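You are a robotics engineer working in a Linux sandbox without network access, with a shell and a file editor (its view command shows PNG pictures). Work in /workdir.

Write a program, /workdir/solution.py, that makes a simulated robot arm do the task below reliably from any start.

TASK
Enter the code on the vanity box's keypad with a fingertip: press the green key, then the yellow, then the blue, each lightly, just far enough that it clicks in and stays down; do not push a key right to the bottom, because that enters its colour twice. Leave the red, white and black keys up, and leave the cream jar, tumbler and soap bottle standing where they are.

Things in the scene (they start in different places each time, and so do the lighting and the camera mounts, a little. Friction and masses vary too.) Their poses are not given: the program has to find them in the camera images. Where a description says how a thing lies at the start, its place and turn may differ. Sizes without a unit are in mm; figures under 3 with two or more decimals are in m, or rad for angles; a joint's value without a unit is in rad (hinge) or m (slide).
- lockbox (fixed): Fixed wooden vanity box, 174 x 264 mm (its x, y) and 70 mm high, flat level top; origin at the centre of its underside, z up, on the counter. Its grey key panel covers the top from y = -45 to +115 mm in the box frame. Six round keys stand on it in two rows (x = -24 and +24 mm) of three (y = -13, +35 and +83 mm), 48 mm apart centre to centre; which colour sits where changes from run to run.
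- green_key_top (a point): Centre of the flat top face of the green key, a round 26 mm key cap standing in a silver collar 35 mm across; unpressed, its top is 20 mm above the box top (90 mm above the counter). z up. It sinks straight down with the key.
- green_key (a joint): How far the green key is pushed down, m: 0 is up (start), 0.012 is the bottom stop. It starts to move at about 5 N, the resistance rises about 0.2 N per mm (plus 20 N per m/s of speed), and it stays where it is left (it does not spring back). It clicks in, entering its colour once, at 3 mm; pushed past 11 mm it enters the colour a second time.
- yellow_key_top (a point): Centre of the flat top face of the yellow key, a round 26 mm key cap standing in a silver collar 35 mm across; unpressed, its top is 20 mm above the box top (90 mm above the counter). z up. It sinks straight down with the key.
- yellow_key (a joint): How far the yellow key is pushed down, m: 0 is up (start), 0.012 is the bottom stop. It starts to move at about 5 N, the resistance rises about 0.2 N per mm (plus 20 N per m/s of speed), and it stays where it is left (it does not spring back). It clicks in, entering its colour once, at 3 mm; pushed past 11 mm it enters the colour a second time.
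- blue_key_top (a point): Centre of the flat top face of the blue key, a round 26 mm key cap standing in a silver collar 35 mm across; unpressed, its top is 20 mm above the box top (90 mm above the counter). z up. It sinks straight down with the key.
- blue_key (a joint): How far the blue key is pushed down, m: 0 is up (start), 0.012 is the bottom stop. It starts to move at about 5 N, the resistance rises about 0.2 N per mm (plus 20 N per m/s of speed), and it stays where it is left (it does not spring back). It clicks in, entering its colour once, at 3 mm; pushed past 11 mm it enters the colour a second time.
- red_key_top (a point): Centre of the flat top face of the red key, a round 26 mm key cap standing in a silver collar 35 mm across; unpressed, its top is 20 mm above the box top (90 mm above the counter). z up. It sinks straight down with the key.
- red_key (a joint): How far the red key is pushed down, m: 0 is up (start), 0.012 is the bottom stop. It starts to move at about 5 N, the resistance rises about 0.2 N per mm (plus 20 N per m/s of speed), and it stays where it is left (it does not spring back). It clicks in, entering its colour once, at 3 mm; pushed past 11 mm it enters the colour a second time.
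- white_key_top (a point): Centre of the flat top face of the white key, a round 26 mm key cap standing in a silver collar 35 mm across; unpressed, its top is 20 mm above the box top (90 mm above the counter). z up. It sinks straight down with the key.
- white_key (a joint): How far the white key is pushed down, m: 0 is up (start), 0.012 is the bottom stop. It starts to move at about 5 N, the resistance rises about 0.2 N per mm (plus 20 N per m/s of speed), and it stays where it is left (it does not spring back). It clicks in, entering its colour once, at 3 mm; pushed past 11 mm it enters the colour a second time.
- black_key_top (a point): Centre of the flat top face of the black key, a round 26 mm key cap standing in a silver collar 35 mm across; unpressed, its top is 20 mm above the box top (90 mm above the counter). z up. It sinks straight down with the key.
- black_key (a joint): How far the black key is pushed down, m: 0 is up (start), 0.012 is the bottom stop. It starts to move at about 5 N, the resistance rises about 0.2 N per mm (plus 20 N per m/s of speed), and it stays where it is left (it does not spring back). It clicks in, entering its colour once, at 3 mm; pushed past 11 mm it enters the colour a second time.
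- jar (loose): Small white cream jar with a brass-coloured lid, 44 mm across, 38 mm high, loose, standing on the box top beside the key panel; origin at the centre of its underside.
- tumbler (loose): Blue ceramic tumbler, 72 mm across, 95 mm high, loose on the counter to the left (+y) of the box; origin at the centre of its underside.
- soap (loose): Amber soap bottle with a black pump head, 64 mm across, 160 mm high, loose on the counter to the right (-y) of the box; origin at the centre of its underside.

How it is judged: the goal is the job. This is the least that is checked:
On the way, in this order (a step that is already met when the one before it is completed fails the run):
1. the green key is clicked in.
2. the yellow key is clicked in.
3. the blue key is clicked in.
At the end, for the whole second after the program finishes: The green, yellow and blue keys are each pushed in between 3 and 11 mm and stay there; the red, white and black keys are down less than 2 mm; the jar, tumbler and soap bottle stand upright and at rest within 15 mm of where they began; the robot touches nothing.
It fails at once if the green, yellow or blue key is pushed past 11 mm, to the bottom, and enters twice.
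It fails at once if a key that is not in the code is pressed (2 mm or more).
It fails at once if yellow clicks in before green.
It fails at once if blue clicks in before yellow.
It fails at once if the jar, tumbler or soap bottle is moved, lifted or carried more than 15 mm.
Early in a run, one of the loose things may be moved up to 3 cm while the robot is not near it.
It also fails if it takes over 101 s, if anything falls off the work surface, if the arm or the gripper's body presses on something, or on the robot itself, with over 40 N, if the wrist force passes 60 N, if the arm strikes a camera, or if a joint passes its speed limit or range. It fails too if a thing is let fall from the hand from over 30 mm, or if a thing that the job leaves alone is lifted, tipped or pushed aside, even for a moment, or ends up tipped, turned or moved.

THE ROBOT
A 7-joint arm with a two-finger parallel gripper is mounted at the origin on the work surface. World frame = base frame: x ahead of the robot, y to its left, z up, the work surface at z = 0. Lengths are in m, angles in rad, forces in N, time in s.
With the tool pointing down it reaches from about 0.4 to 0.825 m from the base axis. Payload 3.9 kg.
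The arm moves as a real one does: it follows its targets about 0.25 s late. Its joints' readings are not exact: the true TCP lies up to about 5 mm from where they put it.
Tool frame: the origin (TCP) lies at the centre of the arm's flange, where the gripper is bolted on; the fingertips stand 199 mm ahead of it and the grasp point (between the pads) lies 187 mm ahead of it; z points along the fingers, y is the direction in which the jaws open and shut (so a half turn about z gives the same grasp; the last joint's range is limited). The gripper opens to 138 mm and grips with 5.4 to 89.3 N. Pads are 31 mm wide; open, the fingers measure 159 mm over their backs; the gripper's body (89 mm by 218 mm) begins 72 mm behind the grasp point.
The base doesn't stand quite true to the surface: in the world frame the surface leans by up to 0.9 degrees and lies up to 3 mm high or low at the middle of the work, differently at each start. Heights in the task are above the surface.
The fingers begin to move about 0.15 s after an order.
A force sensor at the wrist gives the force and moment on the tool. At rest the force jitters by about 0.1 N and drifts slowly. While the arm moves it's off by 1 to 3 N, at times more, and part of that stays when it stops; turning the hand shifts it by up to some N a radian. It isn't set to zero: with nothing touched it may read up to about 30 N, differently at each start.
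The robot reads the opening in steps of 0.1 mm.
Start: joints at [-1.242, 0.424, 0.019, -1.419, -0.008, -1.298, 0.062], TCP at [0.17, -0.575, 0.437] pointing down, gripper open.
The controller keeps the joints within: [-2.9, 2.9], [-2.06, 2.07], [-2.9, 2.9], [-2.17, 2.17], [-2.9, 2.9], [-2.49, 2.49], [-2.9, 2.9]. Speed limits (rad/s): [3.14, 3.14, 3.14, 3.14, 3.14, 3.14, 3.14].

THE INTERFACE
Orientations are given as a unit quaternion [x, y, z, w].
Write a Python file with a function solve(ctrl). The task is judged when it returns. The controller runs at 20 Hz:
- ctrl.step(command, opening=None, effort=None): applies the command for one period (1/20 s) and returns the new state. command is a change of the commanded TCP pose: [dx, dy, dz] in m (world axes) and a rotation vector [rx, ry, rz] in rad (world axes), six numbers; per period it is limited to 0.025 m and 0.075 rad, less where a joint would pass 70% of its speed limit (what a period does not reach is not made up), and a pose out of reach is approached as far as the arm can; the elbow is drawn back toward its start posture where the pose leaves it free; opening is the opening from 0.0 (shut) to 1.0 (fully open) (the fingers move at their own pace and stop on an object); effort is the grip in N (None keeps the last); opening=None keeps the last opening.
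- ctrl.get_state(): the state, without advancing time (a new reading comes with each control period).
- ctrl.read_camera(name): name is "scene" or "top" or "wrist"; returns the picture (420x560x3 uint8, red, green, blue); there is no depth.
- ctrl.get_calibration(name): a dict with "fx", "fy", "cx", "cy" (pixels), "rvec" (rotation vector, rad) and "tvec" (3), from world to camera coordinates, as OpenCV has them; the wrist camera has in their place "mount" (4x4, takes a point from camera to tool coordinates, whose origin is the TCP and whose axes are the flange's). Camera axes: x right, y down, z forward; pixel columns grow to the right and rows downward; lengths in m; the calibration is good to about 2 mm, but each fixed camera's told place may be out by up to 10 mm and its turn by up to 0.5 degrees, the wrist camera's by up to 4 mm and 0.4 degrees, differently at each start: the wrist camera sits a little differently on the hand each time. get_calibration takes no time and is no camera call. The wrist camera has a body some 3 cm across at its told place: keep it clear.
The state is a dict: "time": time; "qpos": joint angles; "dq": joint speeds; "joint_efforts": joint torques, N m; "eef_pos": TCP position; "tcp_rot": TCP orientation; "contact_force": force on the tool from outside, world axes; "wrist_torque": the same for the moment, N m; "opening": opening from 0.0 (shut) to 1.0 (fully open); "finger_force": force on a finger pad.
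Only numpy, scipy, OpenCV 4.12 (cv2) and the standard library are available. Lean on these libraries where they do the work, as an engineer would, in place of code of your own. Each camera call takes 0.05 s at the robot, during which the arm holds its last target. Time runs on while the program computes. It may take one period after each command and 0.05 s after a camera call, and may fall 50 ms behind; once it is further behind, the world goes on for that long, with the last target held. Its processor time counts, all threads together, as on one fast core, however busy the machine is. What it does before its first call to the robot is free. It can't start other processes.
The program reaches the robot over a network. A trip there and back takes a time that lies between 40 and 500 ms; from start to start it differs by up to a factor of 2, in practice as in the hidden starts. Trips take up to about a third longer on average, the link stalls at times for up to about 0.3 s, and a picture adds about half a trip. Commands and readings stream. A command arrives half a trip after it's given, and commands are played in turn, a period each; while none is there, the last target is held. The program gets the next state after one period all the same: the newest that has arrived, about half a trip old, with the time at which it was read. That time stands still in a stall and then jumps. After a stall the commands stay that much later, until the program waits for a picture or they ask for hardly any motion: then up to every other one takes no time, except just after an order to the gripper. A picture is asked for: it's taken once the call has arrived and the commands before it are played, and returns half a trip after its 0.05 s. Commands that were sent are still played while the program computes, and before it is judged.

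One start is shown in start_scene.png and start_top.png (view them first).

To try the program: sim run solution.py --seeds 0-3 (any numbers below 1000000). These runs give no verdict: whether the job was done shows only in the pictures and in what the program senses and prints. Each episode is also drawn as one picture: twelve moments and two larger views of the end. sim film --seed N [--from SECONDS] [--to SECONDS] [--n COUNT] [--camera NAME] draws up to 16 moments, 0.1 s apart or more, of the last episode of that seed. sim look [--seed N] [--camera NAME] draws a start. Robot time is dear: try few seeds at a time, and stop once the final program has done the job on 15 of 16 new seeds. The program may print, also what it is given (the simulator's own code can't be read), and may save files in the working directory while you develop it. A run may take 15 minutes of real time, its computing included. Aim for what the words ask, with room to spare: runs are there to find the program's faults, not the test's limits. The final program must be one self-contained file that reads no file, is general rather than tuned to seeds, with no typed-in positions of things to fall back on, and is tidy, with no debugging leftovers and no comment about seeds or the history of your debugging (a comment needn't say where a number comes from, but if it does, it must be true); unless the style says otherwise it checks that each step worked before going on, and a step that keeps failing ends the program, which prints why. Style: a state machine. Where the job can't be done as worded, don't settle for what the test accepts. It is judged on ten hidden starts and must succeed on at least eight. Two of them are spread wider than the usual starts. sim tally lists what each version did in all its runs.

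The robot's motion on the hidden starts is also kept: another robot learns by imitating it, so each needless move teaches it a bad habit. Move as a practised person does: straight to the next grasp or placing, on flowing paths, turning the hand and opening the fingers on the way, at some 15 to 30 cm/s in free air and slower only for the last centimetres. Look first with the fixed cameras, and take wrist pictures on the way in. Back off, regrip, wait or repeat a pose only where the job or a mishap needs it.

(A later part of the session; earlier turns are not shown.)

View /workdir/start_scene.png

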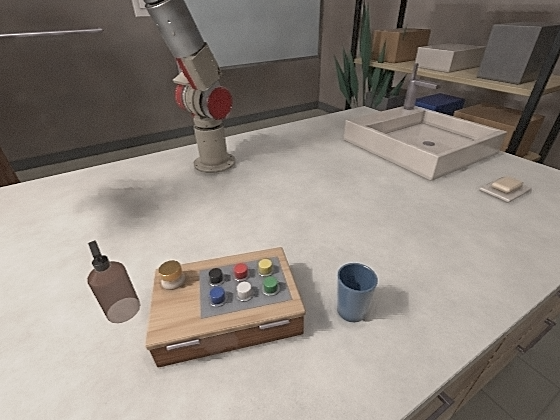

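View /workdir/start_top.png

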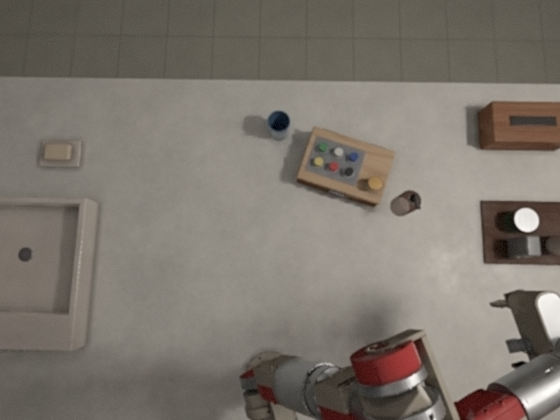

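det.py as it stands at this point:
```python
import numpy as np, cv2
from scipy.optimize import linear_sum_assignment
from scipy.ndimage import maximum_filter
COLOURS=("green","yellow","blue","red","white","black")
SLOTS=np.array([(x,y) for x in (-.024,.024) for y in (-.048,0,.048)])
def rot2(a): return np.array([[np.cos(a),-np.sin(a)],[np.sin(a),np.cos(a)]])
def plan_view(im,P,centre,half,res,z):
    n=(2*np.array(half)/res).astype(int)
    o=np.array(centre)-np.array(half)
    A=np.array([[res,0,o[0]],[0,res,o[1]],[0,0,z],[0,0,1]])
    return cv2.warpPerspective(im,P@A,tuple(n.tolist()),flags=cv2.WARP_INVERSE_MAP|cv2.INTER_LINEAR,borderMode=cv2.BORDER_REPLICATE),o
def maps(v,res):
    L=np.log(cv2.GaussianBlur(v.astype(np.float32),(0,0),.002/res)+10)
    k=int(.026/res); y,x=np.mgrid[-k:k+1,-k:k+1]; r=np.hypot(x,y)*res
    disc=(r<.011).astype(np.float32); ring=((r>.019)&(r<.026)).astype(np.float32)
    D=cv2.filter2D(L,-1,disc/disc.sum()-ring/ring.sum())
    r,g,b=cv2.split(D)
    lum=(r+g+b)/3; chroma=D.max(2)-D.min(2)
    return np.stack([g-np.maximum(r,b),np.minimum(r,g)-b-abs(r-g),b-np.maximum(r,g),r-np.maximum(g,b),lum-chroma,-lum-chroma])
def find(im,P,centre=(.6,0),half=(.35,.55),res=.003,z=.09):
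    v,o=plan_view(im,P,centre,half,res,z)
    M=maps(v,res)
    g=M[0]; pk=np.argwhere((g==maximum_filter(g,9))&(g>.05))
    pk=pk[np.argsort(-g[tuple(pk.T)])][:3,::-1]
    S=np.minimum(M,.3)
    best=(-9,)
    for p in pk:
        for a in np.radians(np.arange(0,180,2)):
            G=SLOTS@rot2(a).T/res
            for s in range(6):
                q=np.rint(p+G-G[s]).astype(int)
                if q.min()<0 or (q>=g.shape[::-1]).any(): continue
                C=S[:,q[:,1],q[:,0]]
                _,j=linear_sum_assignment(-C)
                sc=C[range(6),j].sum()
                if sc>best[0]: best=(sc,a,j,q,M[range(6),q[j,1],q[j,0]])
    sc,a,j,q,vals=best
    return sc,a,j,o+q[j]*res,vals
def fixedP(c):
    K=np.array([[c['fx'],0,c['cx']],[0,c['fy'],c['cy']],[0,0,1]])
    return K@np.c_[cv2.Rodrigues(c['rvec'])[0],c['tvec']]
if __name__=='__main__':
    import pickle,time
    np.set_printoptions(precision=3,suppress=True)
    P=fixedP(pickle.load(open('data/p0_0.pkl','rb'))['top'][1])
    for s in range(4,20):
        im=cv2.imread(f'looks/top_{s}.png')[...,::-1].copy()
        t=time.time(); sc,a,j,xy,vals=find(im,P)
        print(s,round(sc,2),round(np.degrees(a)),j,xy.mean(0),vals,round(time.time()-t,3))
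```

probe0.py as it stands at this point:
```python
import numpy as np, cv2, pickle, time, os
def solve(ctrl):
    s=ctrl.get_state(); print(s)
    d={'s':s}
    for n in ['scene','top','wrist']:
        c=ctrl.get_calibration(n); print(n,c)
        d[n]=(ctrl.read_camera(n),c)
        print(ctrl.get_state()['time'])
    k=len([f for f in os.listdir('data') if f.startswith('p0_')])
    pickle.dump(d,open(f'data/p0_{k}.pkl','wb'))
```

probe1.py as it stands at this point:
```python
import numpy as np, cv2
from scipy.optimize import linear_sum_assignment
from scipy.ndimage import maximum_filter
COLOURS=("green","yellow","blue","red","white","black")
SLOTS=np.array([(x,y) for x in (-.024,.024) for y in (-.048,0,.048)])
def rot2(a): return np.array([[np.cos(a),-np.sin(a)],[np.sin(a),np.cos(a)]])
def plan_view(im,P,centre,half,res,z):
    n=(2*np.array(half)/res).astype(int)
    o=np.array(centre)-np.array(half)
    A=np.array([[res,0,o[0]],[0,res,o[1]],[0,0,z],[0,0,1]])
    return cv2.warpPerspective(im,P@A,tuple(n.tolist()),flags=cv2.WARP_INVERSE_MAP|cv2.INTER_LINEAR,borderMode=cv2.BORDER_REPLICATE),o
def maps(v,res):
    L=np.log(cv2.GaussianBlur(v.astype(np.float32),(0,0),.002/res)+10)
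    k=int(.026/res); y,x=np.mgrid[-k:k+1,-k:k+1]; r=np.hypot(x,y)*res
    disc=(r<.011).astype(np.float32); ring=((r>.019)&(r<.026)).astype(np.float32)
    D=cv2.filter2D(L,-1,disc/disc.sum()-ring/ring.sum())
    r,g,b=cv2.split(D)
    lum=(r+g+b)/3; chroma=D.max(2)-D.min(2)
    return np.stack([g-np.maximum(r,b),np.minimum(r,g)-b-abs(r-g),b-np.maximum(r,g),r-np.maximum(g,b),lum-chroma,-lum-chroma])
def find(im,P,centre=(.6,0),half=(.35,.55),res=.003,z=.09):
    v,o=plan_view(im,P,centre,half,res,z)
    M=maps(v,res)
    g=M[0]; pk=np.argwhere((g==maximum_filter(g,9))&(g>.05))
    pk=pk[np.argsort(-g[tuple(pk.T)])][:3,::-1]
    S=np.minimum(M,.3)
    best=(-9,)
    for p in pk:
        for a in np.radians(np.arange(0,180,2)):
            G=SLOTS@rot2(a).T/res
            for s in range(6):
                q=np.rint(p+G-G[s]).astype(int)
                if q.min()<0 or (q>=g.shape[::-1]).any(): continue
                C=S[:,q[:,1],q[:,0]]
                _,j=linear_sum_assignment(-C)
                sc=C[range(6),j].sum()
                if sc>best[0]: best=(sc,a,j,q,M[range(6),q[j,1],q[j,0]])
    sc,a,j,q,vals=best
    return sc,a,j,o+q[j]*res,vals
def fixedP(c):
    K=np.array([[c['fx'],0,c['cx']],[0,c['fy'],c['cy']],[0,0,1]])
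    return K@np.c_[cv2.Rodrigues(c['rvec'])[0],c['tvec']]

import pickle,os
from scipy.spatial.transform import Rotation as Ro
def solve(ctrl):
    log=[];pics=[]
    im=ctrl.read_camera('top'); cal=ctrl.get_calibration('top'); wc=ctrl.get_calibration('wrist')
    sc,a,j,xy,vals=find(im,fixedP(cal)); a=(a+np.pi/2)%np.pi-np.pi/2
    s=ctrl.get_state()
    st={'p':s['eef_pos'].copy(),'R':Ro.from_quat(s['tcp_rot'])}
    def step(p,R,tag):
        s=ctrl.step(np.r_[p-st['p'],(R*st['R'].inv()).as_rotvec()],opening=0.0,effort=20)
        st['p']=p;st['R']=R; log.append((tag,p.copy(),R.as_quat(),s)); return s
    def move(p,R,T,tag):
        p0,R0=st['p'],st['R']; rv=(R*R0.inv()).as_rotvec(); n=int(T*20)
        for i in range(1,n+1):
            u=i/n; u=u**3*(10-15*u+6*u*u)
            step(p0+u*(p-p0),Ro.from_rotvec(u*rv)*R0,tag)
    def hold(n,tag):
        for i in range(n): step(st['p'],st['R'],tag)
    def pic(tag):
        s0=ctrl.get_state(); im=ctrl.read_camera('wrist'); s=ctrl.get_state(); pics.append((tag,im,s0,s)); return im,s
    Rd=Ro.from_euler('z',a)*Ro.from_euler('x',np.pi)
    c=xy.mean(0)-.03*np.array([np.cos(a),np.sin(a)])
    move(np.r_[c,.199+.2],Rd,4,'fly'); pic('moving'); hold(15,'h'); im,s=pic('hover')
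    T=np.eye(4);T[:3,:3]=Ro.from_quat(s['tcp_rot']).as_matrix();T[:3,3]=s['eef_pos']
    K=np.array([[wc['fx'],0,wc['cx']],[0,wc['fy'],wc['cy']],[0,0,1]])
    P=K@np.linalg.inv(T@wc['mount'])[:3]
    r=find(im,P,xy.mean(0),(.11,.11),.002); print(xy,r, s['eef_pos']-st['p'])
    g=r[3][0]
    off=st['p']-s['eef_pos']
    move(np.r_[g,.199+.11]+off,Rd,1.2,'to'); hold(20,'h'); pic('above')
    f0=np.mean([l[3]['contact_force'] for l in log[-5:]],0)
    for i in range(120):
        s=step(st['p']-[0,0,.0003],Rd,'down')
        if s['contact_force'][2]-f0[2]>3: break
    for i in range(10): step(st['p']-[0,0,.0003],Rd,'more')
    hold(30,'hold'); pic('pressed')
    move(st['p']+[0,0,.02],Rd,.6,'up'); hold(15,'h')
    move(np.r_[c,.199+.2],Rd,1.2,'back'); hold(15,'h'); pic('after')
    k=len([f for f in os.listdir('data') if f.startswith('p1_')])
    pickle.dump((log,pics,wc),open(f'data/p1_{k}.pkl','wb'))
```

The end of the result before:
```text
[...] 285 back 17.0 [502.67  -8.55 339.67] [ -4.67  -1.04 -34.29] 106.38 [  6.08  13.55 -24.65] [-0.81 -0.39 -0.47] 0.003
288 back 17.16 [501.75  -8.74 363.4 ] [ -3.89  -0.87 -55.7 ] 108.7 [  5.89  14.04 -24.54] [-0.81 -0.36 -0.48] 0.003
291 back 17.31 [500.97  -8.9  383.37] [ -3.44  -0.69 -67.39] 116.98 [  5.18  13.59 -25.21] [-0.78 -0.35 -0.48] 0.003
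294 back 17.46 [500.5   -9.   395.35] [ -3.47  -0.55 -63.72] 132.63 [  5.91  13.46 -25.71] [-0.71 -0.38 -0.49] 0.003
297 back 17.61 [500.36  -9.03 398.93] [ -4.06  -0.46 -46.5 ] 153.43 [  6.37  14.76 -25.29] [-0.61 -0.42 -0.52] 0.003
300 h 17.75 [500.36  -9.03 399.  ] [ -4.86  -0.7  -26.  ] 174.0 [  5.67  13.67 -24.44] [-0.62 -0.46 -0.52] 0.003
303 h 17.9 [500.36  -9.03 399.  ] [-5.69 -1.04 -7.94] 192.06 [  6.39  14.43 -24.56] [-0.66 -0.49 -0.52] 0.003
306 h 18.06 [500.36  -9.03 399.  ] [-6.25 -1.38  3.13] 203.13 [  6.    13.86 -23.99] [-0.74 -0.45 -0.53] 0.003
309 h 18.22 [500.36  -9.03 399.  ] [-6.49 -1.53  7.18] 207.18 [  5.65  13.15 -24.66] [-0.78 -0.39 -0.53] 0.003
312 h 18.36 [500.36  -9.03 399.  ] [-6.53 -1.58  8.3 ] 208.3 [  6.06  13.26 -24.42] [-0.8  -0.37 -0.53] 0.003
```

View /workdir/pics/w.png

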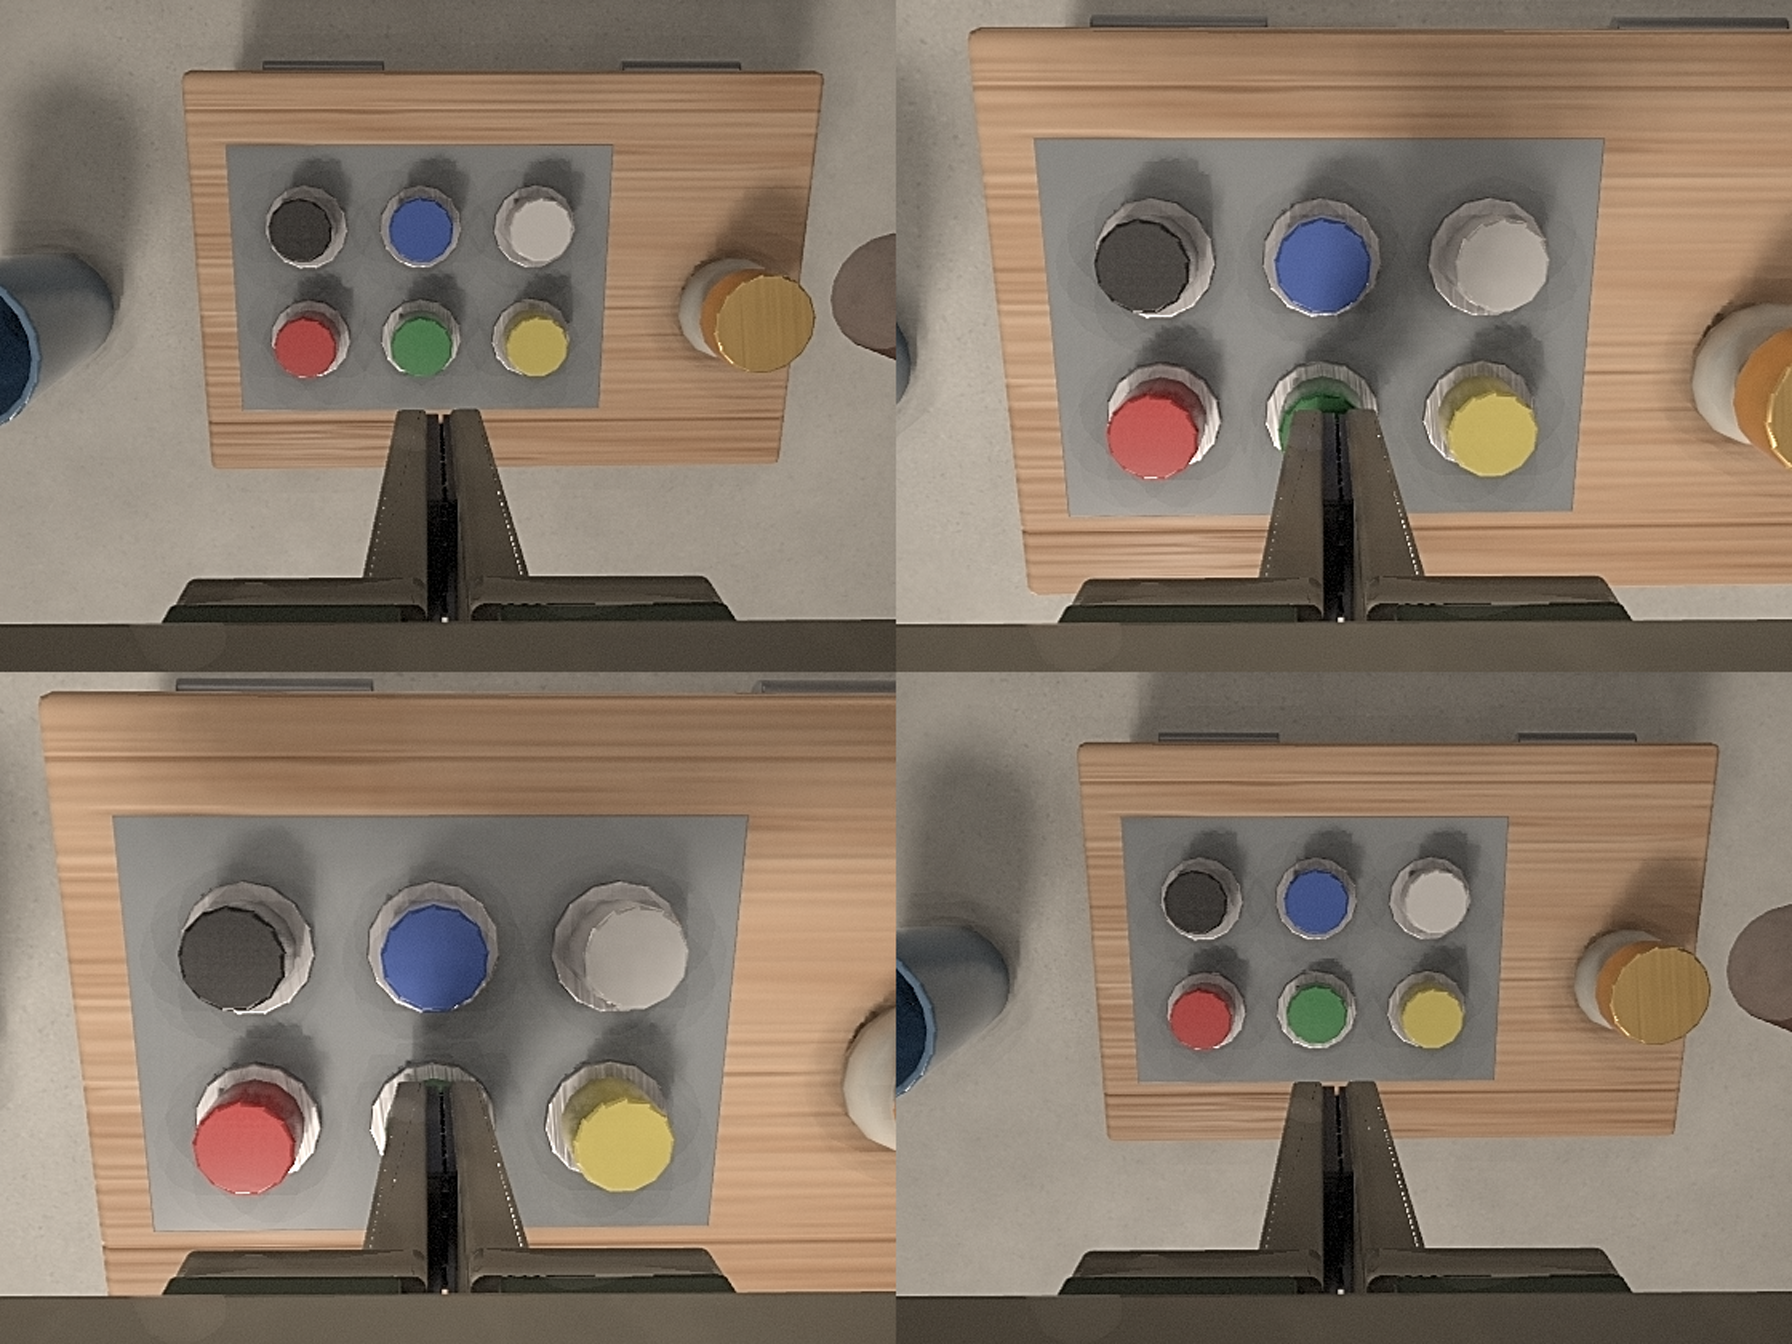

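```bash
cd /workdir; cat > solution.py <<'E'
"""Enter the code green, yellow, blue on the vanity box's keypad with the shut fingers.

    LOCATE -> APPROACH -> SIGHT -> (REACH -> PRESS) for each key -> WITHDRAW

A fixed camera finds the keypad, one wrist picture on the way in pins it down, and the
force sensor tells where each key's top is. Readings come late, so the fingertip is never
sent further than one stroke below the highest place at which the key's top can still be.
"""
from dataclasses import dataclass
from enum import Enum, auto

import cv2
import numpy as np
from scipy.interpolate import BPoly
from scipy.ndimage import maximum_filter
from scipy.optimize import least_squares, linear_sum_assignment
from scipy.spatial.transform import Rotation

# The keypad; lengths are in m, forces in N and times in s throughout.
CODE = ("green", "yellow", "blue")
HUES = CODE + ("red",)
COLOURS = HUES + ("white", "black")
SLOTS = np.array([(x, y) for x in (-0.024, 0.024) for y in (-0.048, 0.0, 0.048)])
KEY_RADIUS = 0.013
KEY_HEIGHT = 0.090

# The robot and its free motion.
PERIOD = 0.05
FINGER_LENGTH = 0.199
GRIP = 15.0
REACH_MIN, REACH_MAX = 0.40, 0.825
CRUISE_SPEED = 0.27
SWING_RADIUS = 0.50       # the swing to the box bows out towards this distance from the base
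SIGHT_HEIGHT = 0.200      # fingertip height for the wrist picture, above the soap bottle
SIGHT_SETBACK = 0.040     # keeps the fingers from hiding the near row of keys
UP = np.array([0.0, 0.0, 1.0])

# Pressing.
STROKE = 0.0058           # a key clicks at 3 mm and enters twice at 11 mm
STROKE_ENOUGH = 0.0048
TOUCH_SPEED = 0.012
TOUCH_GAP = 0.004         # the slow descent begins this far above the highest possible top
DOUBT_SEEN = 0.004        # of a key's height, from the wrist picture alone
DOUBT_FELT = 0.001        # of a key's height, once another key has been touched
SEARCH_DEPTH = 0.008      # how far below its expected height a key's top is felt for
TOUCH_FORCE = 3.0         # a key gives way at about 5 N
BLOCKED_FORCE = 18.0
PRESS_TIMEOUT = 8.0
MAX_TRIES = 3


class StepFailed(Exception):
    """A step did not work; `retry` is the state from which to try again."""

    def __init__(self, reason, retry):
        super().__init__(reason)
        self.retry = retry


# ---------------------------------------------------------------------------- vision

@dataclass
class Keypad:
    centre: np.ndarray    # middle of the six unpressed key tops
    yaw: float
    slots: dict           # colour -> index into SLOTS

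    def key(self, colour):
        return self.centre + np.append(turn(self.yaw) @ SLOTS[self.slots[colour]], 0.0)


def turn(angle):
    return np.array([[np.cos(angle), -np.sin(angle)], [np.sin(angle), np.cos(angle)]])


def rigid(rotation, translation):
    transform = np.eye(4)
    transform[:3, :3], transform[:3, 3] = rotation.as_matrix(), translation
    return transform


class View:
    """A picture together with the pose of the camera that took it."""

    def __init__(self, ctrl, name):
        self.image = ctrl.read_camera(name)
        cal = ctrl.get_calibration(name)
        if "mount" in cal:
            state = ctrl.get_state()
            tool = rigid(Rotation.from_quat(state["tcp_rot"]), state["eef_pos"])
            pose = tool @ np.asarray(cal["mount"])
        else:
            pose = np.linalg.inv(rigid(Rotation.from_rotvec(np.array(cal["rvec"])), cal["tvec"]))
        lens = np.array([[cal["fx"], 0, cal["cx"]], [0, cal["fy"], cal["cy"]], [0, 0, 1]])
        self.eye = pose[:3, 3]
        self.projection = lens @ np.linalg.inv(pose)[:3]

    def plan(self, corner, size, cell):
        """Log colours on a level grid from `corner`; columns run along x, rows along y."""
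        grid = np.array([[cell, 0, corner[0]], [0, cell, corner[1]], [0, 0, corner[2]], [0, 0, 1]])
        plan = cv2.warpPerspective(self.image, self.projection @ grid,
                                   (round(size[0] / cell), round(size[1] / cell)),
                                   flags=cv2.WARP_INVERSE_MAP | cv2.INTER_LINEAR,
                                   borderMode=cv2.BORDER_REPLICATE)
        return np.log(cv2.GaussianBlur(plan.astype(np.float32), (0, 0), 0.8) + 10)

    def slide(self, points, z):
        """Where the lines of sight through `points` reach the height z, as (x, y)."""
        rays = points - self.eye
        return self.eye[:2] + rays[:, :2] * ((z - self.eye[2]) / rays[:, 2])[:, None]


def colour_scores(plan):
    """How strongly each cell of a plan shows each of COLOURS."""
    r, g, b = cv2.split(plan)
    light = (r + g + b) / 3
    chroma = np.maximum(r, np.maximum(g, b)) - np.minimum(r, np.minimum(g, b))
    return np.stack([g - np.maximum(r, b), np.minimum(r, g) - b - abs(r - g),
                     b - np.maximum(r, g), r - np.maximum(g, b), light - chroma, -light - chroma])


def find_keypad(view, middle, size, cell):
    """The grid of six differently coloured discs in an area around `middle`, or None."""
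    corner = np.append(np.asarray(middle[:2]) - np.asarray(size) / 2, KEY_HEIGHT)
    span = int(2 * KEY_RADIUS / cell)
    radius = np.hypot(*np.mgrid[-span:span + 1, -span:span + 1]) * cell / KEY_RADIUS
    disc, ring = radius < 0.85, (radius > 1.45) & (radius < 2.0)
    contrast = cv2.filter2D(view.plan(corner, size, cell), -1, disc / disc.sum() - ring / ring.sum())
    scores = np.clip(colour_scores(contrast), 0.0, 0.4)

    # Each strong spot of a hue is tried as each slot of the grid, at each yaw.
    spots = []
    for score in colour_scores(contrast)[:len(HUES)]:
        peaks = np.argwhere(score == maximum_filter(score, span))
        spots.extend(peaks[np.argsort(-score[tuple(peaks.T)])[:3], ::-1])
    yaws = np.radians(np.arange(-90, 90, 2))
    grids = np.array([SLOTS @ turn(yaw).T for yaw in yaws]) / cell
    layouts = grids[None, :, :, :] - grids.transpose(1, 0, 2)[:, :, None, :]
    trials = (np.array(spots)[:, None, None, None, :] + layouts).reshape(-1, len(SLOTS), 2)
    cells = np.clip(np.rint(trials).astype(int), 0, np.array(scores.shape[:0:-1]) - 1)
    tables = scores[:, cells[..., 1], cells[..., 0]].transpose(1, 0, 2)

    def match(trial):
        colours, slots = linear_sum_assignment(tables[trial], maximize=True)
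        return tables[trial][colours, slots], slots

    shortlist = np.argsort(-np.sqrt(tables.max(axis=2)).sum(axis=1))[:100]
    best = max(shortlist, key=lambda trial: np.sqrt(match(trial)[0]).sum())
    strength, slots = match(best)
    if np.count_nonzero(strength > 0.06) < len(COLOURS) - 1:
        return None
    centre = corner + np.append(trials[best].mean(axis=0) * cell, 0.0)
    return Keypad(centre, yaws[best % len(yaws)], dict(zip(COLOURS, slots)))


def key_rim(view, colour, near):
    """Points along the rim of a coloured key's top, on the side away from the camera.

    On that side the outline is the top's own edge; on the other it is the key's flank.
    """
    cell, half = 0.0005, 0.024
    corner = near - (half, half, 0.0)
    score = colour_scores(view.plan(corner, (2 * half, 2 * half), cell))[COLOURS.index(colour)]
    radius = np.hypot(*(np.indices(score.shape) * cell - half))
    inside, outside = np.median(score[radius < 0.7 * KEY_RADIUS]), np.median(score[radius > 0.020])
    if inside - outside < 0.08:
        return None
    mask = (score > (inside + outside) / 2).astype(np.uint8)
    mask = cv2.morphologyEx(mask, cv2.MORPH_OPEN, np.ones((5, 5), np.uint8))
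    outlines = cv2.findContours(mask, cv2.RETR_EXTERNAL, cv2.CHAIN_APPROX_NONE)[0]
    if not outlines:
        return None
    outline = max(outlines, key=cv2.contourArea)[:, 0]
    if not 0.8 < cv2.contourArea(outline) * cell ** 2 / (np.pi * KEY_RADIUS ** 2) < 1.5:
        return None
    spokes = outline - outline.mean(axis=0)
    edge = outline + 0.5 * spokes / np.linalg.norm(spokes, axis=1, keepdims=True)
    far_side = spokes @ (near - view.eye)[:2] > 0
    return corner + np.pad(edge[far_side] * cell, ((0, 0), (0, 1)))


def refine_keypad(view, rough, sunk):
    """Fit place, height and yaw to the keys' rims, or None; `sunk` holds pressed keys' depths."""
    rims = {colour: key_rim(view, colour, rough.key(colour)) for colour in HUES}
    rims = {colour: rim for colour, rim in rims.items() if rim is not None}
    if len(rims) < len(HUES) - 1:
        return None

    def misfit(pose):
        pad = Keypad(pose[:3], pose[3], rough.slots)
        return np.concatenate([
            np.linalg.norm(view.slide(rim, pose[2] - sunk.get(colour, 0.0)) - pad.key(colour)[:2],
                           axis=1) - KEY_RADIUS
            for colour, rim in rims.items()])

    fit = least_squares(misfit, np.append(rough.centre, rough.yaw), loss="soft_l1", f_scale=0.0004)
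    if np.median(abs(fit.fun)) > 0.001 or abs(fit.x[2] - KEY_HEIGHT) > 0.020:
        return None
    return Keypad(fit.x[:3], fit.x[3], rough.slots)


# ---------------------------------------------------------------------------- motion

def fingertip(state):
    return state["eef_pos"] + Rotation.from_quat(state["tcp_rot"]).apply(FINGER_LENGTH * UP)


def at_radius(point, low, high):
    """The point, shifted if need be to lie between `low` and `high` from the base axis."""
    radius = np.hypot(*point[:2])
    return np.append(point[:2] * np.clip(radius, low, high) / radius, point[2])


def travel_profile(length, end_speed):
    """Distance covered after each period, easing in from rest and out to `end_speed`."""
    ramp = np.clip(np.sqrt(length / 0.4), 0.2, 0.8)
    duration = ramp + max(ramp, length / CRUISE_SPEED)
    times = np.arange(PERIOD / 2, duration, PERIOD)
    ease_in, ease_out = (np.sin(np.minimum(t / ramp, 1.0) * np.pi / 2) ** 2
                         for t in (times, duration - times))
    tail = end_speed * PERIOD * (1.0 - ease_out)
    shape = ease_in * ease_out
    return np.cumsum(tail + shape * (length - tail.sum()) / shape.sum())


class Arm:
    """Steers the shut fingers' tip and keeps track of the pose it has been sent to."""

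    def __init__(self, ctrl):
        self.ctrl = ctrl
        self.sync()

    def sync(self):
        """Take the measured pose as the commanded one; the arm has to be at rest."""
        self.state = self.ctrl.get_state()
        self.tip = fingertip(self.state)
        self.rotation = Rotation.from_quat(self.state["tcp_rot"])

    def step(self, tip, rotation=None):
        rotation = self.rotation if rotation is None else rotation
        finger = FINGER_LENGTH * UP
        shift = (tip - rotation.apply(finger)) - (self.tip - self.rotation.apply(finger))
        spin = (rotation * self.rotation.inv()).as_rotvec()
        self.state = self.ctrl.step(np.concatenate([shift, spin]), opening=0.0, effort=GRIP)
        self.tip, self.rotation = tip, rotation

    def hold(self, seconds):
        for _ in range(round(seconds / PERIOD)):
            self.step(self.tip)

    def glide(self, points, rotation=None, end_speed=0.0):
        """Follow the Bezier curve with these further control points, turning on the way."""
        curve = BPoly(np.array([self.tip, *points])[:, None], [0, 1])(np.linspace(0, 1, 100))
        along = np.append(0.0, np.cumsum(np.linalg.norm(np.diff(curve, axis=0), axis=1)))
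        start = self.rotation
        spin = np.zeros(3) if rotation is None else (rotation * start.inv()).as_rotvec()
        for distance in travel_profile(along[-1], end_speed):
            tip = np.array([np.interp(distance, along, axis) for axis in curve.T])
            self.step(tip, Rotation.from_rotvec(spin * distance / along[-1]) * start)


class Touch:
    """Finds a key's top in a descent, as the height at which the upward force steps up."""

    WINDOW = 4

    def __init__(self, zone):
        self.zone = zone          # the key's top lies below this height
        self.time = None
        self.heights, self.forces = [], []
        self.top = None
        self.jump = TOUCH_FORCE
        self.free_force = None

    def add(self, state):
        if state["time"] == self.time:
            return
        self.time = state["time"]
        self.heights.append(fingertip(state)[2])
        self.forces.append(state["contact_force"][2])
        split = len(self.forces) - self.WINDOW + 1
        if split < self.WINDOW:
            return
        descending = self.heights[-1] < self.heights[split - self.WINDOW]
        before = np.median(self.forces[split - self.WINDOW:split])
        jump = min(self.forces[split:]) - before
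        if descending and self.heights[split] < self.zone and jump > self.jump:
            loaded = next(i for i in range(split - 2, split + 1) if self.forces[i] > before + jump / 2)
            self.top = np.mean(self.heights[loaded - 1:loaded + 1])
            self.jump, self.free_force = jump, before

    def free_height(self):
        """The lowest height that the fingertip is known to have reached untouched."""
        return self.heights[-self.WINDOW] if len(self.heights) >= 2 * self.WINDOW else np.inf


# ---------------------------------------------------------------------------- the job

class State(Enum):
    LOCATE = auto()
    APPROACH = auto()
    SIGHT = auto()
    REACH = auto()
    PRESS = auto()
    WITHDRAW = auto()
    DONE = auto()
E
echo
```

```bash
cd /workdir; for s in $(seq 20 79); do p=$(sim look --seed $s --camera top | awk '{print $2}'); mv $p looks/top_$s.png; done
cat > t_off.py <<'E'
import numpy as np,cv2,pickle,time,glob,solution as S
np.set_printoptions(precision=4,suppress=True,linewidth=200)
class Fake:
    def __init__(s,im,cal,st=None): s.im,s.cal,s.st=im,cal,st
    def read_camera(s,n): return s.im
    def get_calibration(s,n): return s.cal
    def get_state(s): return s.st
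if __name__=='__main__':
    d=pickle.load(open('data/p0_0.pkl','rb'))
    rows=[];crops=[]
    for s in range(4,80):
        im=cv2.imread(f'looks/top_{s}.png')[...,::-1].copy()
        v=S.View(Fake(im,d['top'][1]),'top'); t=time.process_time(); p=S.find_keypad(v,(.58,0),(.66,1.1),.003); t=time.process_time()-t
        if p is None: print(s,'NONE'); continue
        rows.append([*p.centre[:2],np.hypot(*p.centre[:2]),np.degrees(p.yaw),t])
        if s<20:
            v2=S.View(Fake(cv2.imread(f'looks/scene_{s}.png')[...,::-1].copy(),d['scene'][1]),'scene'); q=S.find_keypad(v2,(.58,0),(.66,1.1),.003)
            print(s,p.centre,round(np.degrees(p.yaw)),list(map(int,p.slots.values())),q and (q.centre,round(np.degrees(q.yaw)),list(map(int,q.slots.values()))))
        big=cv2.resize(im,None,fx=2,fy=2,interpolation=cv2.INTER_CUBIC)
        for c in S.COLOURS:
            u=v.projection@np.r_[p.key(c),1];u=u[:2]/u[2]*2+.5
            cv2.putText(big,'k' if c=='black' else c[0],(int(u[0])-4,int(u[1])+4),0,.4,(255,0,255),1)
        u=v.projection@np.r_[p.centre,1];u=(u[:2]/u[2]*2).astype(int)
        crops.append(big[u[1]-80:u[1]+80,u[0]-80:u[0]+120])
    rows=np.array(rows);print(rows.min(0),rows.max(0))
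    crops+=[crops[0]*0]*(80-len(crops))
    cv2.imwrite('pics/det.png',np.vstack([np.hstack(crops[i*10:i*10+10]) for i in range(8)])[...,::-1])
    log,pics,wc=pickle.load(open('data/p1_0.pkl','rb'))
    for tag,im,s0,s in pics:
        v=S.View(Fake(im,wc,s),'wrist'); t=time.process_time(); r=S.find_keypad(v,(.52,-.03),(.24,.24),.002)
        p=r and S.refine_keypad(v,r,{'green':.007} if tag=='after' else {}); print(tag,r and r.centre,p and (p.centre,np.degrees(p.yaw)),time.process_time()-t)
E
python3 t_off.py
```

View /workdir/pics/det.png

```text
4 [0.4861 0.0921 0.09  ] -8 [2, 4, 3, 1, 5, 0] (array([0.4921, 0.0972, 0.09  ]), -6, [2, 4, 3, 1, 5, 0])
5 [0.6109 0.0262 0.09  ] -38 [1, 3, 0, 5, 2, 4] (array([0.5937, 0.0284, 0.09  ]), -34, [1, 3, 0, 5, 2, 4])
6 [ 0.4467 -0.0889  0.09  ] -2 [0, 2, 4, 3, 5, 1] (array([ 0.4591, -0.1031,  0.09  ]), 8, [0, 2, 4, 3, 5, 1])
7 [0.4785 0.109  0.09  ] -12 [3, 5, 2, 4, 0, 1] (array([0.446 , 0.1629, 0.09  ]), -10, [3, 5, 2, 4, 0, 1])
8 [0.5229 0.0997 0.09  ] 4 [5, 0, 2, 1, 3, 4] (array([0.5337, 0.0972, 0.09  ]), 2, [5, 0, 2, 1, 3, 4])
9 [ 0.5038 -0.0296  0.09  ] 18 [3, 2, 1, 0, 5, 4] (array([ 0.5055, -0.0463,  0.09  ]), 26, [3, 2, 1, 0, 5, 4])
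10 [ 0.5299 -0.1294  0.09  ] -16 [4, 5, 1, 0, 3, 2] (array([ 0.4769, -0.1402,  0.09  ]), -14, [4, 5, 1, 0, 3, 2])
11 [ 0.4986 -0.1416  0.09  ] -50 [3, 2, 4, 5, 1, 0] (array([ 0.5009, -0.1302,  0.09  ]), -48, [3, 2, 4, 5, 1, 0])
12 [0.561  0.1861 0.09  ] -10 [3, 2, 0, 4, 1, 5] (array([0.5685, 0.185 , 0.09  ]), -12, [3, 2, 0, 4, 1, 5])
13 [0.6583 0.1592 0.09  ] -4 [1, 2, 0, 4, 5, 3] (array([0.652, 0.167, 0.09 ]), 0, [1, 2, 0, 4, 5, 3])
14 [0.6244 0.0125 0.09  ] 26 [0, 2, 4, 1, 5, 3] (array([0.5809, 0.0134, 0.09  ]), 32, [0, 2, 4, 1, 5, 3])
15 [0.5739 0.1897 0.09  ] 4 [0, 4, 1, 3, 2, 5] (array([0.5502, 0.1967, 0.09  ]), 8, [0, 4, 1, 3, 2, 5])
16 [0.661 0.029 0.09 ] 0 [4, 3, 0, 2, 1, 5] (array([0.664, 0.053, 0.09 ]), 0, [4, 3, 0, 2, 1, 5])
17 [ 0.5166 -0.1442  0.09  ] -8 [3, 5, 1, 0, 2, 4] (array([ 0.5157, -0.1159,  0.09  ]), -2, [3, 5, 1, 0, 2, 4])
18 [ 0.5286 -0.0216  0.09  ] -50 [1, 3, 4, 5, 0, 2] (array([0.5016, 0.0084, 0.09  ]), -50, [1, 3, 4, 5, 0, 2])
19 [0.5756 0.0246 0.09  ] -52 [4, 2, 0, 5, 1, 3] (array([0.5848, 0.0075, 0.09  ]), -50, [4, 2, 0, 5, 1, 3])
[  0.4467  -0.1711   0.4554 -52.       0.0771] [ 0.6916  0.2029  0.6917 42.      0.2262]
moving [ 0.5171 -0.0232  0.09  ] (array([ 0.5178, -0.0234,  0.0936]), np.float64(-38.24074858530345)) 0.06584554599999848
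hover [ 0.5171 -0.0252  0.09  ] (array([ 0.5168, -0.0246,  0.0933]), np.float64(-38.262328955856866)) 0.07285722399999983
above [ 0.5176 -0.0246  0.09  ] (array([ 0.5176, -0.0254,  0.0939]), np.float64(-38.28604387488576)) 0.07430040799999915
pressed [ 0.5172 -0.0267  0.09  ] (array([ 0.5167, -0.0256,  0.0934]), np.float64(-38.19958781787777)) 0.07190514499999878
after [ 0.5169 -0.0248  0.09  ] (array([ 0.517 , -0.0247,  0.0937]), np.float64(-38.19204499788903)) 0.06887637600000218
```

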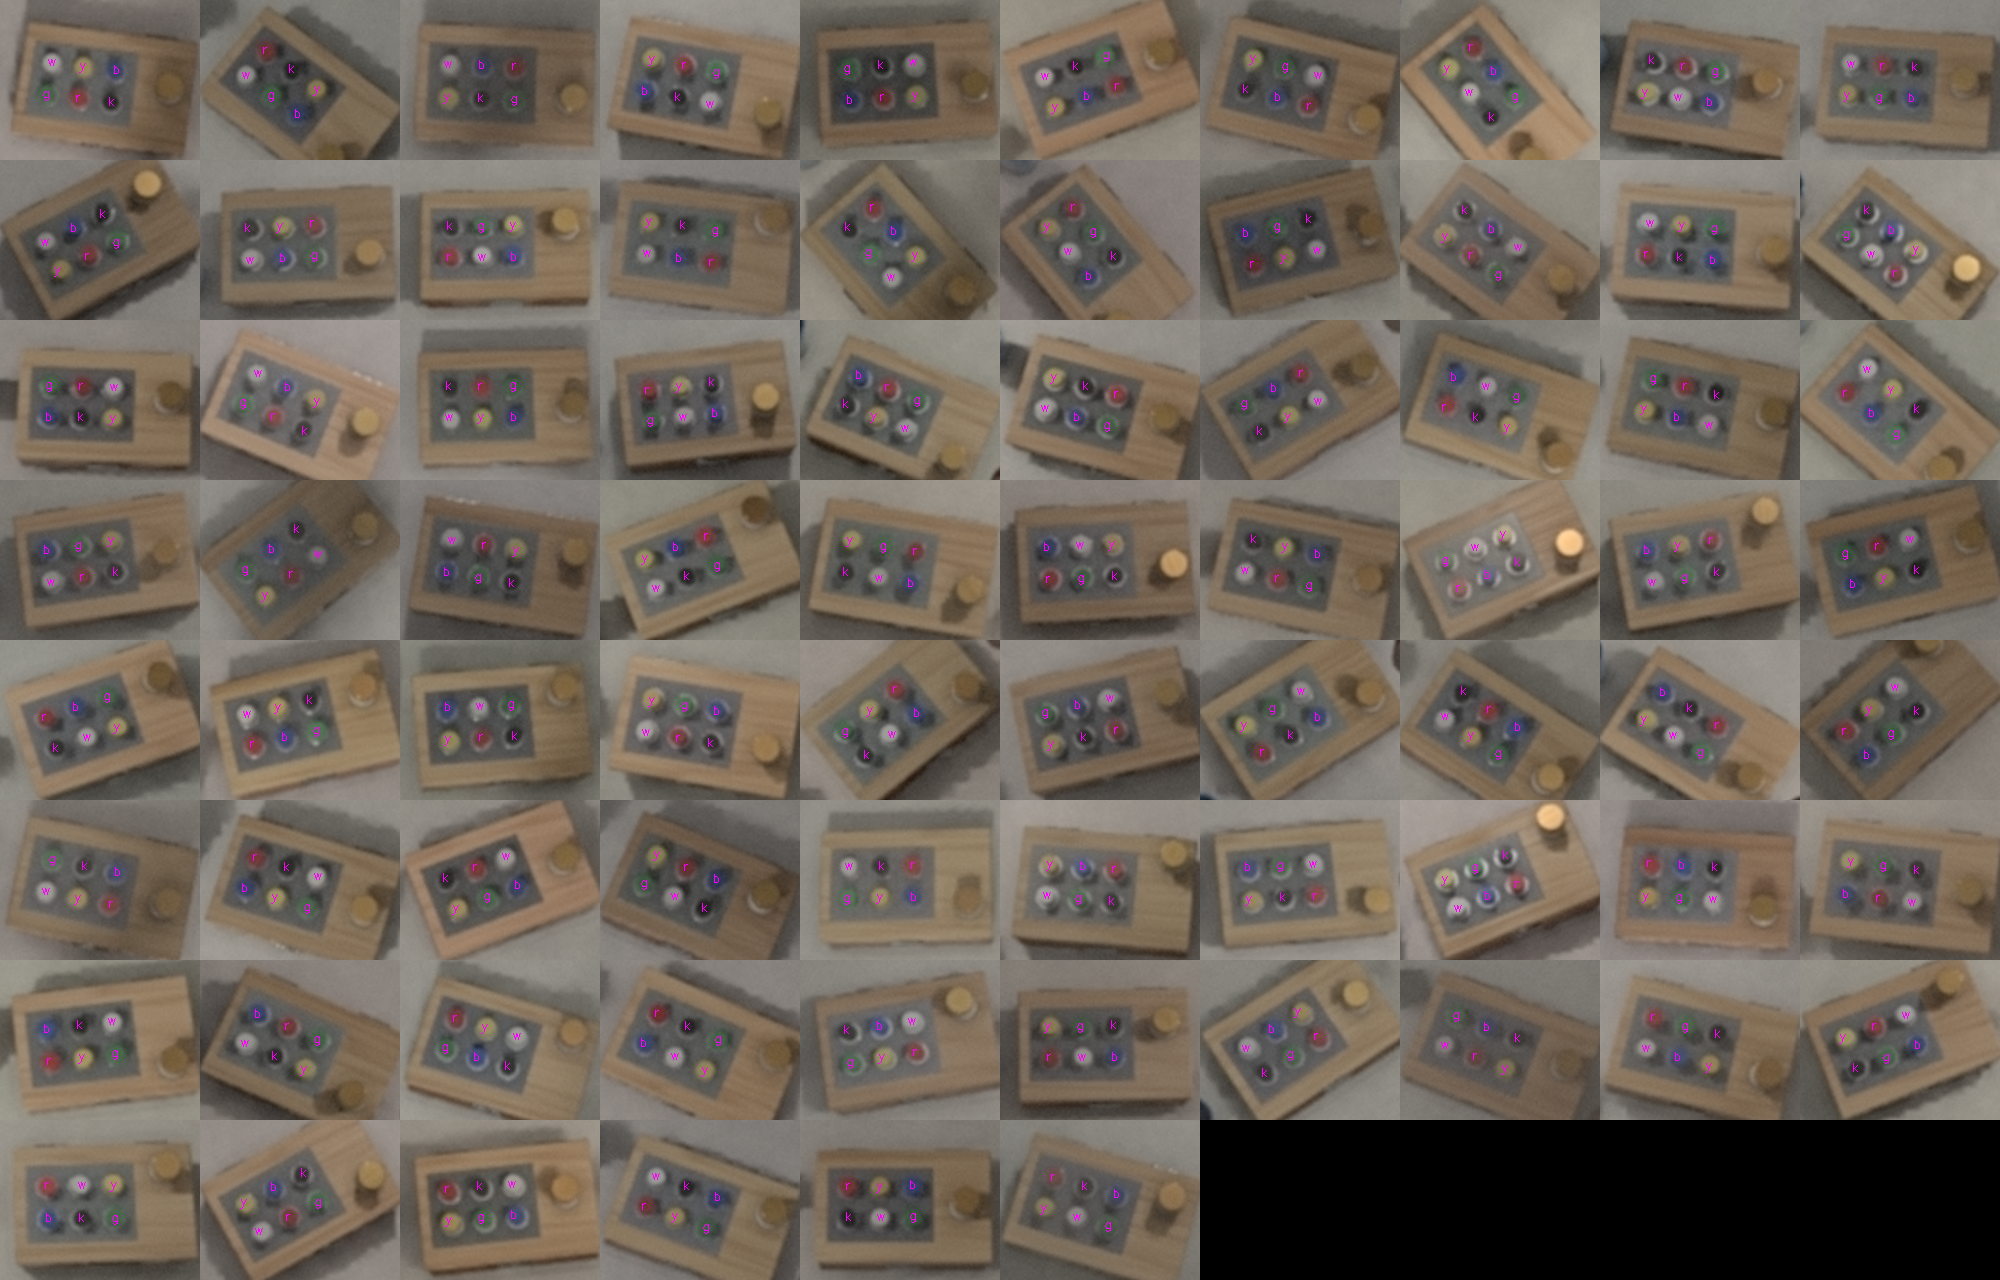

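```bash
cd /workdir; python3 - <<'E'
s=open('solution.py').read()
s=s[:s.index('class Touch:')]
s+='''class Touch:
    """Finds a key's top in a descent, as the height at which the upward force steps up."""

    SPAN = 3                  # readings compared on either side of a step

    def __init__(self, place):
        self.place = place    # only readings below this point, and near its vertical, can be the key
        self.heights, self.forces = [], []

    def add(self, state):
        """Keep the reading if the fingertip is over the key and lower than before."""
        tip = fingertip(state)
        over_key = np.linalg.norm(tip[:2] - self.place[:2]) < KEY_RADIUS
        if over_key and (not self.heights or tip[2] < self.heights[-1] - 0.0001):
            self.heights.append(tip[2])
            self.forces.append(state["contact_force"][2])

    def top(self):
        """The height of the sharpest lasting step in the force, or None."""
        steps = []
        for i in range(self.SPAN, len(self.forces) - self.SPAN + 1):
            before = np.mean(self.forces[i - self.SPAN:i])
            if self.heights[i] < self.place[2] and np.median(self.forces[i:]) - before > TOUCH_FORCE:
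                steps.append((np.mean(self.forces[i:i + self.SPAN]) - before,
                              np.mean(self.heights[i - 1:i + 1])))
        return max(steps)[1] if steps else None

    def lowest_free(self):
        """The lowest height reached with no sign of a touch; holds while no top is found."""
        if len(self.forces) <= 2 * self.SPAN:
            return np.inf
        limit = np.median(self.forces[-2 * self.SPAN - 1:]) + TOUCH_FORCE / 2
        return min(z for z, force in zip(self.heights, self.forces) if force < limit)

    def blocked(self, state):
        return bool(self.forces) and state["contact_force"][2] - self.forces[0] > BLOCKED_FORCE


# ---------------------------------------------------------------------------- the job

class State(Enum):
    LOCATE = auto()
    APPROACH = auto()
    SIGHT = auto()
    REACH = auto()
    PRESS = auto()
    BACK_OFF = auto()
    WITHDRAW = auto()
    DONE = auto()


class CodeEntry:
    """The state machine: each state's method does its step and returns the next state."""

    def __init__(self, ctrl):
        self.ctrl = ctrl
        self.arm = None
        self.pad = None
        self.hand = None          # pointing down, square to the keypad
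        self.to_press = list(CODE)
        self.sunk = {}            # colour -> how far that key has been pushed in
        self.felt = None          # the last key's unpressed top, as found by touch
        self.failures = Counter()

    def run(self):
        steps = {State.LOCATE: self.locate, State.APPROACH: self.approach, State.SIGHT: self.sight,
                 State.REACH: self.reach, State.PRESS: self.press, State.BACK_OFF: self.back_off,
                 State.WITHDRAW: self.withdraw}
        state = State.LOCATE
        while state is not State.DONE:
            try:
                state = steps[state]()
            except StepFailed as failure:
                print(f"{state.name} failed: {failure}")
                self.failures[state] += 1
                if self.failures[state] >= MAX_TRIES:
                    print(f"Giving up after {MAX_TRIES} tries; keys not entered: {self.to_press}")
                    return
                state = failure.retry
        print("Code entered:", ", ".join(CODE))

    def locate(self):
        camera = ("top", "scene")[self.failures[State.LOCATE] % 2]
        self.pad = find_keypad(View(self.ctrl, camera), WORK_MIDDLE, WORK_SIZE, cell=0.003)
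        if self.pad is None:
            raise StepFailed(f"the {camera} camera shows no keypad", State.LOCATE)
        self.hand = Rotation.from_euler("xz", [np.pi, self.pad.yaw])
        return State.APPROACH

    def sight_point(self):
        """In line with the next key and just short of the keypad; higher after a poor view."""
        ahead = self.hand.apply([1.0, 0.0, 0.0])
        key = self.pad.key(self.to_press[0])
        point = key + ahead * ((self.pad.centre - key) @ ahead - SIGHT_SETBACK)
        point[2] = SIGHT_HEIGHT + 0.04 * self.failures[State.SIGHT]
        return at_radius(point, REACH_MIN, REACH_MAX)

    def approach(self):
        """Swing over the soap bottle to the keypad, shutting the fingers on the way."""
        self.arm = Arm(self.ctrl)
        start, goal = self.arm.tip, self.sight_point()
        level = np.append(goal[:2], max(start[2], goal[2]))
        bow = [at_radius(start + (level - start) * share, SWING_RADIUS, REACH_MAX)
               for share in (1 / 3, 2 / 3)]
        self.arm.glide([*bow, goal], self.hand)
        return State.SIGHT

    def sight(self):
        self.arm.hold(SETTLE_TIME)
        view = View(self.ctrl, "wrist")
        self.arm.sync()
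        if self.arm.state["opening"] > 0.05:
            raise StepFailed("the fingers have not shut", State.SIGHT)
        rough = find_keypad(view, self.pad.centre, (0.28, 0.28), cell=0.002)
        if rough is None:
            raise StepFailed("the wrist camera shows no keypad", State.BACK_OFF)
        fine = refine_keypad(view, rough, self.sunk)
        self.pad, self.felt = fine or rough, None
        if fine is None:
            raise StepFailed("the keys' rims do not fit the keypad", State.BACK_OFF)
        return State.REACH

    def expected_top(self):
        """Where the next key's top should be, and by how much its height may be out."""
        colour = self.to_press[0]
        top, doubt = self.pad.key(colour), DOUBT_SEEN
        if self.felt is not None:
            top[2] = self.felt[2]
            doubt = DOUBT_FELT + MAX_LEAN * np.linalg.norm(top - self.felt)
        return top - self.sunk.get(colour, 0.0) * UP, doubt

    def reach(self):
        """Curve down onto the next key; from a pressed key, lift straight off it first."""
        top, doubt = self.expected_top()
        start, goal = self.arm.tip, top + (doubt + TOUCH_GAP) * UP
        lift = [start + 0.040 * UP] if self.felt is not None else []
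        drop = max(0.028, (start[2] - goal[2]) / 2)
        self.arm.glide([*lift, goal + drop * UP, goal], self.hand, TOUCH_SPEED)
        return State.PRESS

    def press(self):
        """Feel for the key's top and push on until the readings show enough travel under load."""
        arm, colour = self.arm, self.to_press[0]
        expected, doubt = self.expected_top()
        sunk = self.sunk.get(colour, 0.0)
        touch = Touch(arm.tip)
        stroke = STROKE - sunk
        moved_at = arm.state["time"]
        while True:
            touch.add(arm.state)
            top = touch.top()
            if top is not None:
                self.sunk[colour] = sunk + top - touch.heights[-1]
                if self.sunk[colour] >= STROKE_ENOUGH:
                    break
            else:
                self.sunk[colour] = sunk
            if touch.blocked(arm.state):
                self.abandon_press(f"the {colour} key does not give way")

            ceiling = top if top is not None else np.clip(
                touch.lowest_free(), expected[2] - SEARCH_DEPTH + stroke, expected[2] + doubt)
            room = arm.tip[2] - (ceiling - stroke)
            if room > 0.0001:
                moved_at = arm.state["time"]
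            elif arm.state["time"] - moved_at > CATCH_UP_TIME:
                if top is None:
                    self.abandon_press(f"nothing felt where the {colour} key should be")
                if stroke + sunk >= STROKE_MAX:
                    self.abandon_press(f"the {colour} key stops short")
                stroke += 0.001
                moved_at = arm.state["time"]
            arm.step(arm.tip - np.clip(room / 2, 0.0, TOUCH_SPEED * PERIOD) * UP)

        print(f"{colour} key clicked in: felt it go down {self.sunk[colour] * 1000:.1f} mm")
        self.felt = np.append(expected[:2], top + sunk)
        self.to_press.pop(0)
        return State.REACH if self.to_press else State.WITHDRAW

    def abandon_press(self, reason):
        self.arm.glide([self.arm.tip + CLEARANCE * UP])
        raise StepFailed(reason, State.BACK_OFF)

    def back_off(self):
        """Go to where a fresh wrist picture can be taken."""
        self.arm.glide([self.sight_point()], self.hand)
        return State.SIGHT

    def withdraw(self):
        self.arm.glide([np.append(self.arm.tip[:2], self.felt[2] + CLEARANCE)])
        for _ in range(round(CATCH_UP_TIME / PERIOD)):
            if fingertip(self.arm.state)[2] > self.felt[2] + CLEARANCE / 4:
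                return State.DONE
            self.arm.hold(PERIOD)
        raise StepFailed("the fingertip has not left the keys", State.WITHDRAW)


def solve(ctrl):
    CodeEntry(ctrl).run()
'''
s=s.replace("from dataclasses","from collections import Counter\nfrom dataclasses")
s=s.replace('''KEY_HEIGHT = 0.090
''','''KEY_HEIGHT = 0.090
MAX_LEAN = np.radians(0.9)
''')
s=s.replace('''CRUISE_SPEED = 0.27
''','''WORK_MIDDLE, WORK_SIZE = (0.56, 0.0), (0.66, 1.10)    # the counter ahead, searched for the keypad
CRUISE_SPEED = 0.27
SETTLE_TIME = 0.2
CATCH_UP_TIME = 1.5       # by then the readings show all that was commanded
CLEARANCE = 0.060
''')
s=s.replace("PRESS_TIMEOUT = 8.0\n","")
s=s.replace("STROKE_ENOUGH = 0.0048\n","STROKE_ENOUGH = 0.0048\nSTROKE_MAX = 0.0085\n")
s=s.replace("SEARCH_DEPTH = 0.008 ","SEARCH_DEPTH = 0.009 ")
open('solution.py','w').write(s)
E
cat > mkdev.py <<'E'
s=open('solution.py').read()
s=s[:s.index('def solve(ctrl)')]+'''
import pickle,os
class Rec:
    def __init__(s,c): s.c=c; s.log=[]; s.pics=[]; s.job=None
    def step(s,cmd,**k):
        st=s.c.step(cmd,**k); s.log.append((np.array(cmd),s.job.arm.tip.copy(),len(s.job.to_press),st)); return st
    def get_state(s): return s.c.get_state()
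    def get_calibration(s,n): return s.c.get_calibration(n)
    def read_camera(s,n):
        im=s.c.read_camera(n); s.pics.append((n,im,s.c.get_calibration(n),s.c.get_state())); return im
def solve(ctrl):
    r=Rec(ctrl); j=CodeEntry(r); r.job=j
    op=j.press; info=[]
    def press():
        e,d=j.expected_top(); n=op(); info.append((e,j.felt)); print('  expected %.1f felt %.1f'%(e[2]*1e3,j.felt[2]*1e3),'t',round(j.arm.state['time'],2)); return n
    j.press=press
    j.run(); n=len(r.log); print('end',j.arm.state['time'],j.pad.centre.round(3),np.degrees(j.pad.yaw).round())
    st=r.pics[1][3]
    j.arm.glide([fingertip(st)],Rotation.from_quat(st['tcp_rot'])); j.arm.hold(.5); r.read_camera('wrist')
    k=len([f for f in os.listdir('data') if f.startswith('d_')])
    pickle.dump(dict(log=r.log[:n],pics=r.pics,info=info,pad=(j.pad.centre,j.pad.yaw,j.pad.slots)),open(f'data/d_{k}.pkl','wb')); print('saved',k)
'''
open('dev.py','w').write(s)
E
python3 mkdev.py; sim run dev.py --seeds 6; sim run dev.py --seeds 41;  sim run dev.py --seeds 61; python3 -c "import matplotlib"
```

```text
seed 6: ran (20.92 s, 0.07 s of it while the program computed)
  peaks (forces smoothed over 0.04 s; joint_speed as a share of its limit): {'wrist_N': 7.06, 'joint_speed': 0.17}
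  printed:
    green key clicked in: felt it go down 4.9 mm
      expected 94.5 felt 93.3 t 7.67
    yellow key clicked in: felt it go down 4.9 mm
      expected 93.3 felt 93.8 t 10.93
    blue key clicked in: felt it go down 5.0 mm
      expected 93.8 felt 93.5 t 15.88
    Code entered: green, yellow, blue
    end 17.025 [ 0.452 -0.09   0.094] -2.0
    saved 0
seed 6 drawn, picture: /workdir/pics/film_4_6.png
1 run
seed 41: ran (22.77 s)
  peaks (forces smoothed over 0.04 s; joint_speed as a share of its limit): {'wrist_N': 6.97, 'joint_speed': 0.16}
  printed:
    green key clicked in: felt it go down 4.9 mm
      expected 96.2 felt 92.8 t 9.23
    yellow key clicked in: felt it go down 4.9 mm
      expected 92.8 felt 94.3 t 14.33
    blue key clicked in: felt it go down 4.9 mm
      expected 94.3 felt 93.8 t 17.82
    Code entered: green, yellow, blue
    end 18.975 [ 0.675 -0.001  0.096] 24.0
    saved 1
seed 41 drawn, picture: /workdir/pics/film_5_41.png
1 run
seed 61: ran (22.57 s, 0.06 s of it while the program computed)
  peaks (forces smoothed over 0.04 s; joint_speed as a share of its limit): {'wrist_N': 6.98, 'joint_speed': 0.17}
  printed:
    green key clicked in: felt it go down 4.9 mm
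      expected 86.8 felt 90.0 t 8.56
    yellow key clicked in: felt it go down 4.9 mm
      expected 90.0 felt 89.9 t 12.82
    blue key clicked in: felt it go down 4.9 mm
      expected 89.9 felt 89.5 t 17.77
    Code entered: green, yellow, blue
    end 18.8833 [0.635 0.121 0.087] 24.0
    saved 2
seed 61 drawn, picture: /workdir/pics/film_6_61.png
1 run
Traceback (most recent call last):
  File "<string>", line 1, in <module>
    import matplotlib
ModuleNotFoundError: No module named 'matplotlib'
```

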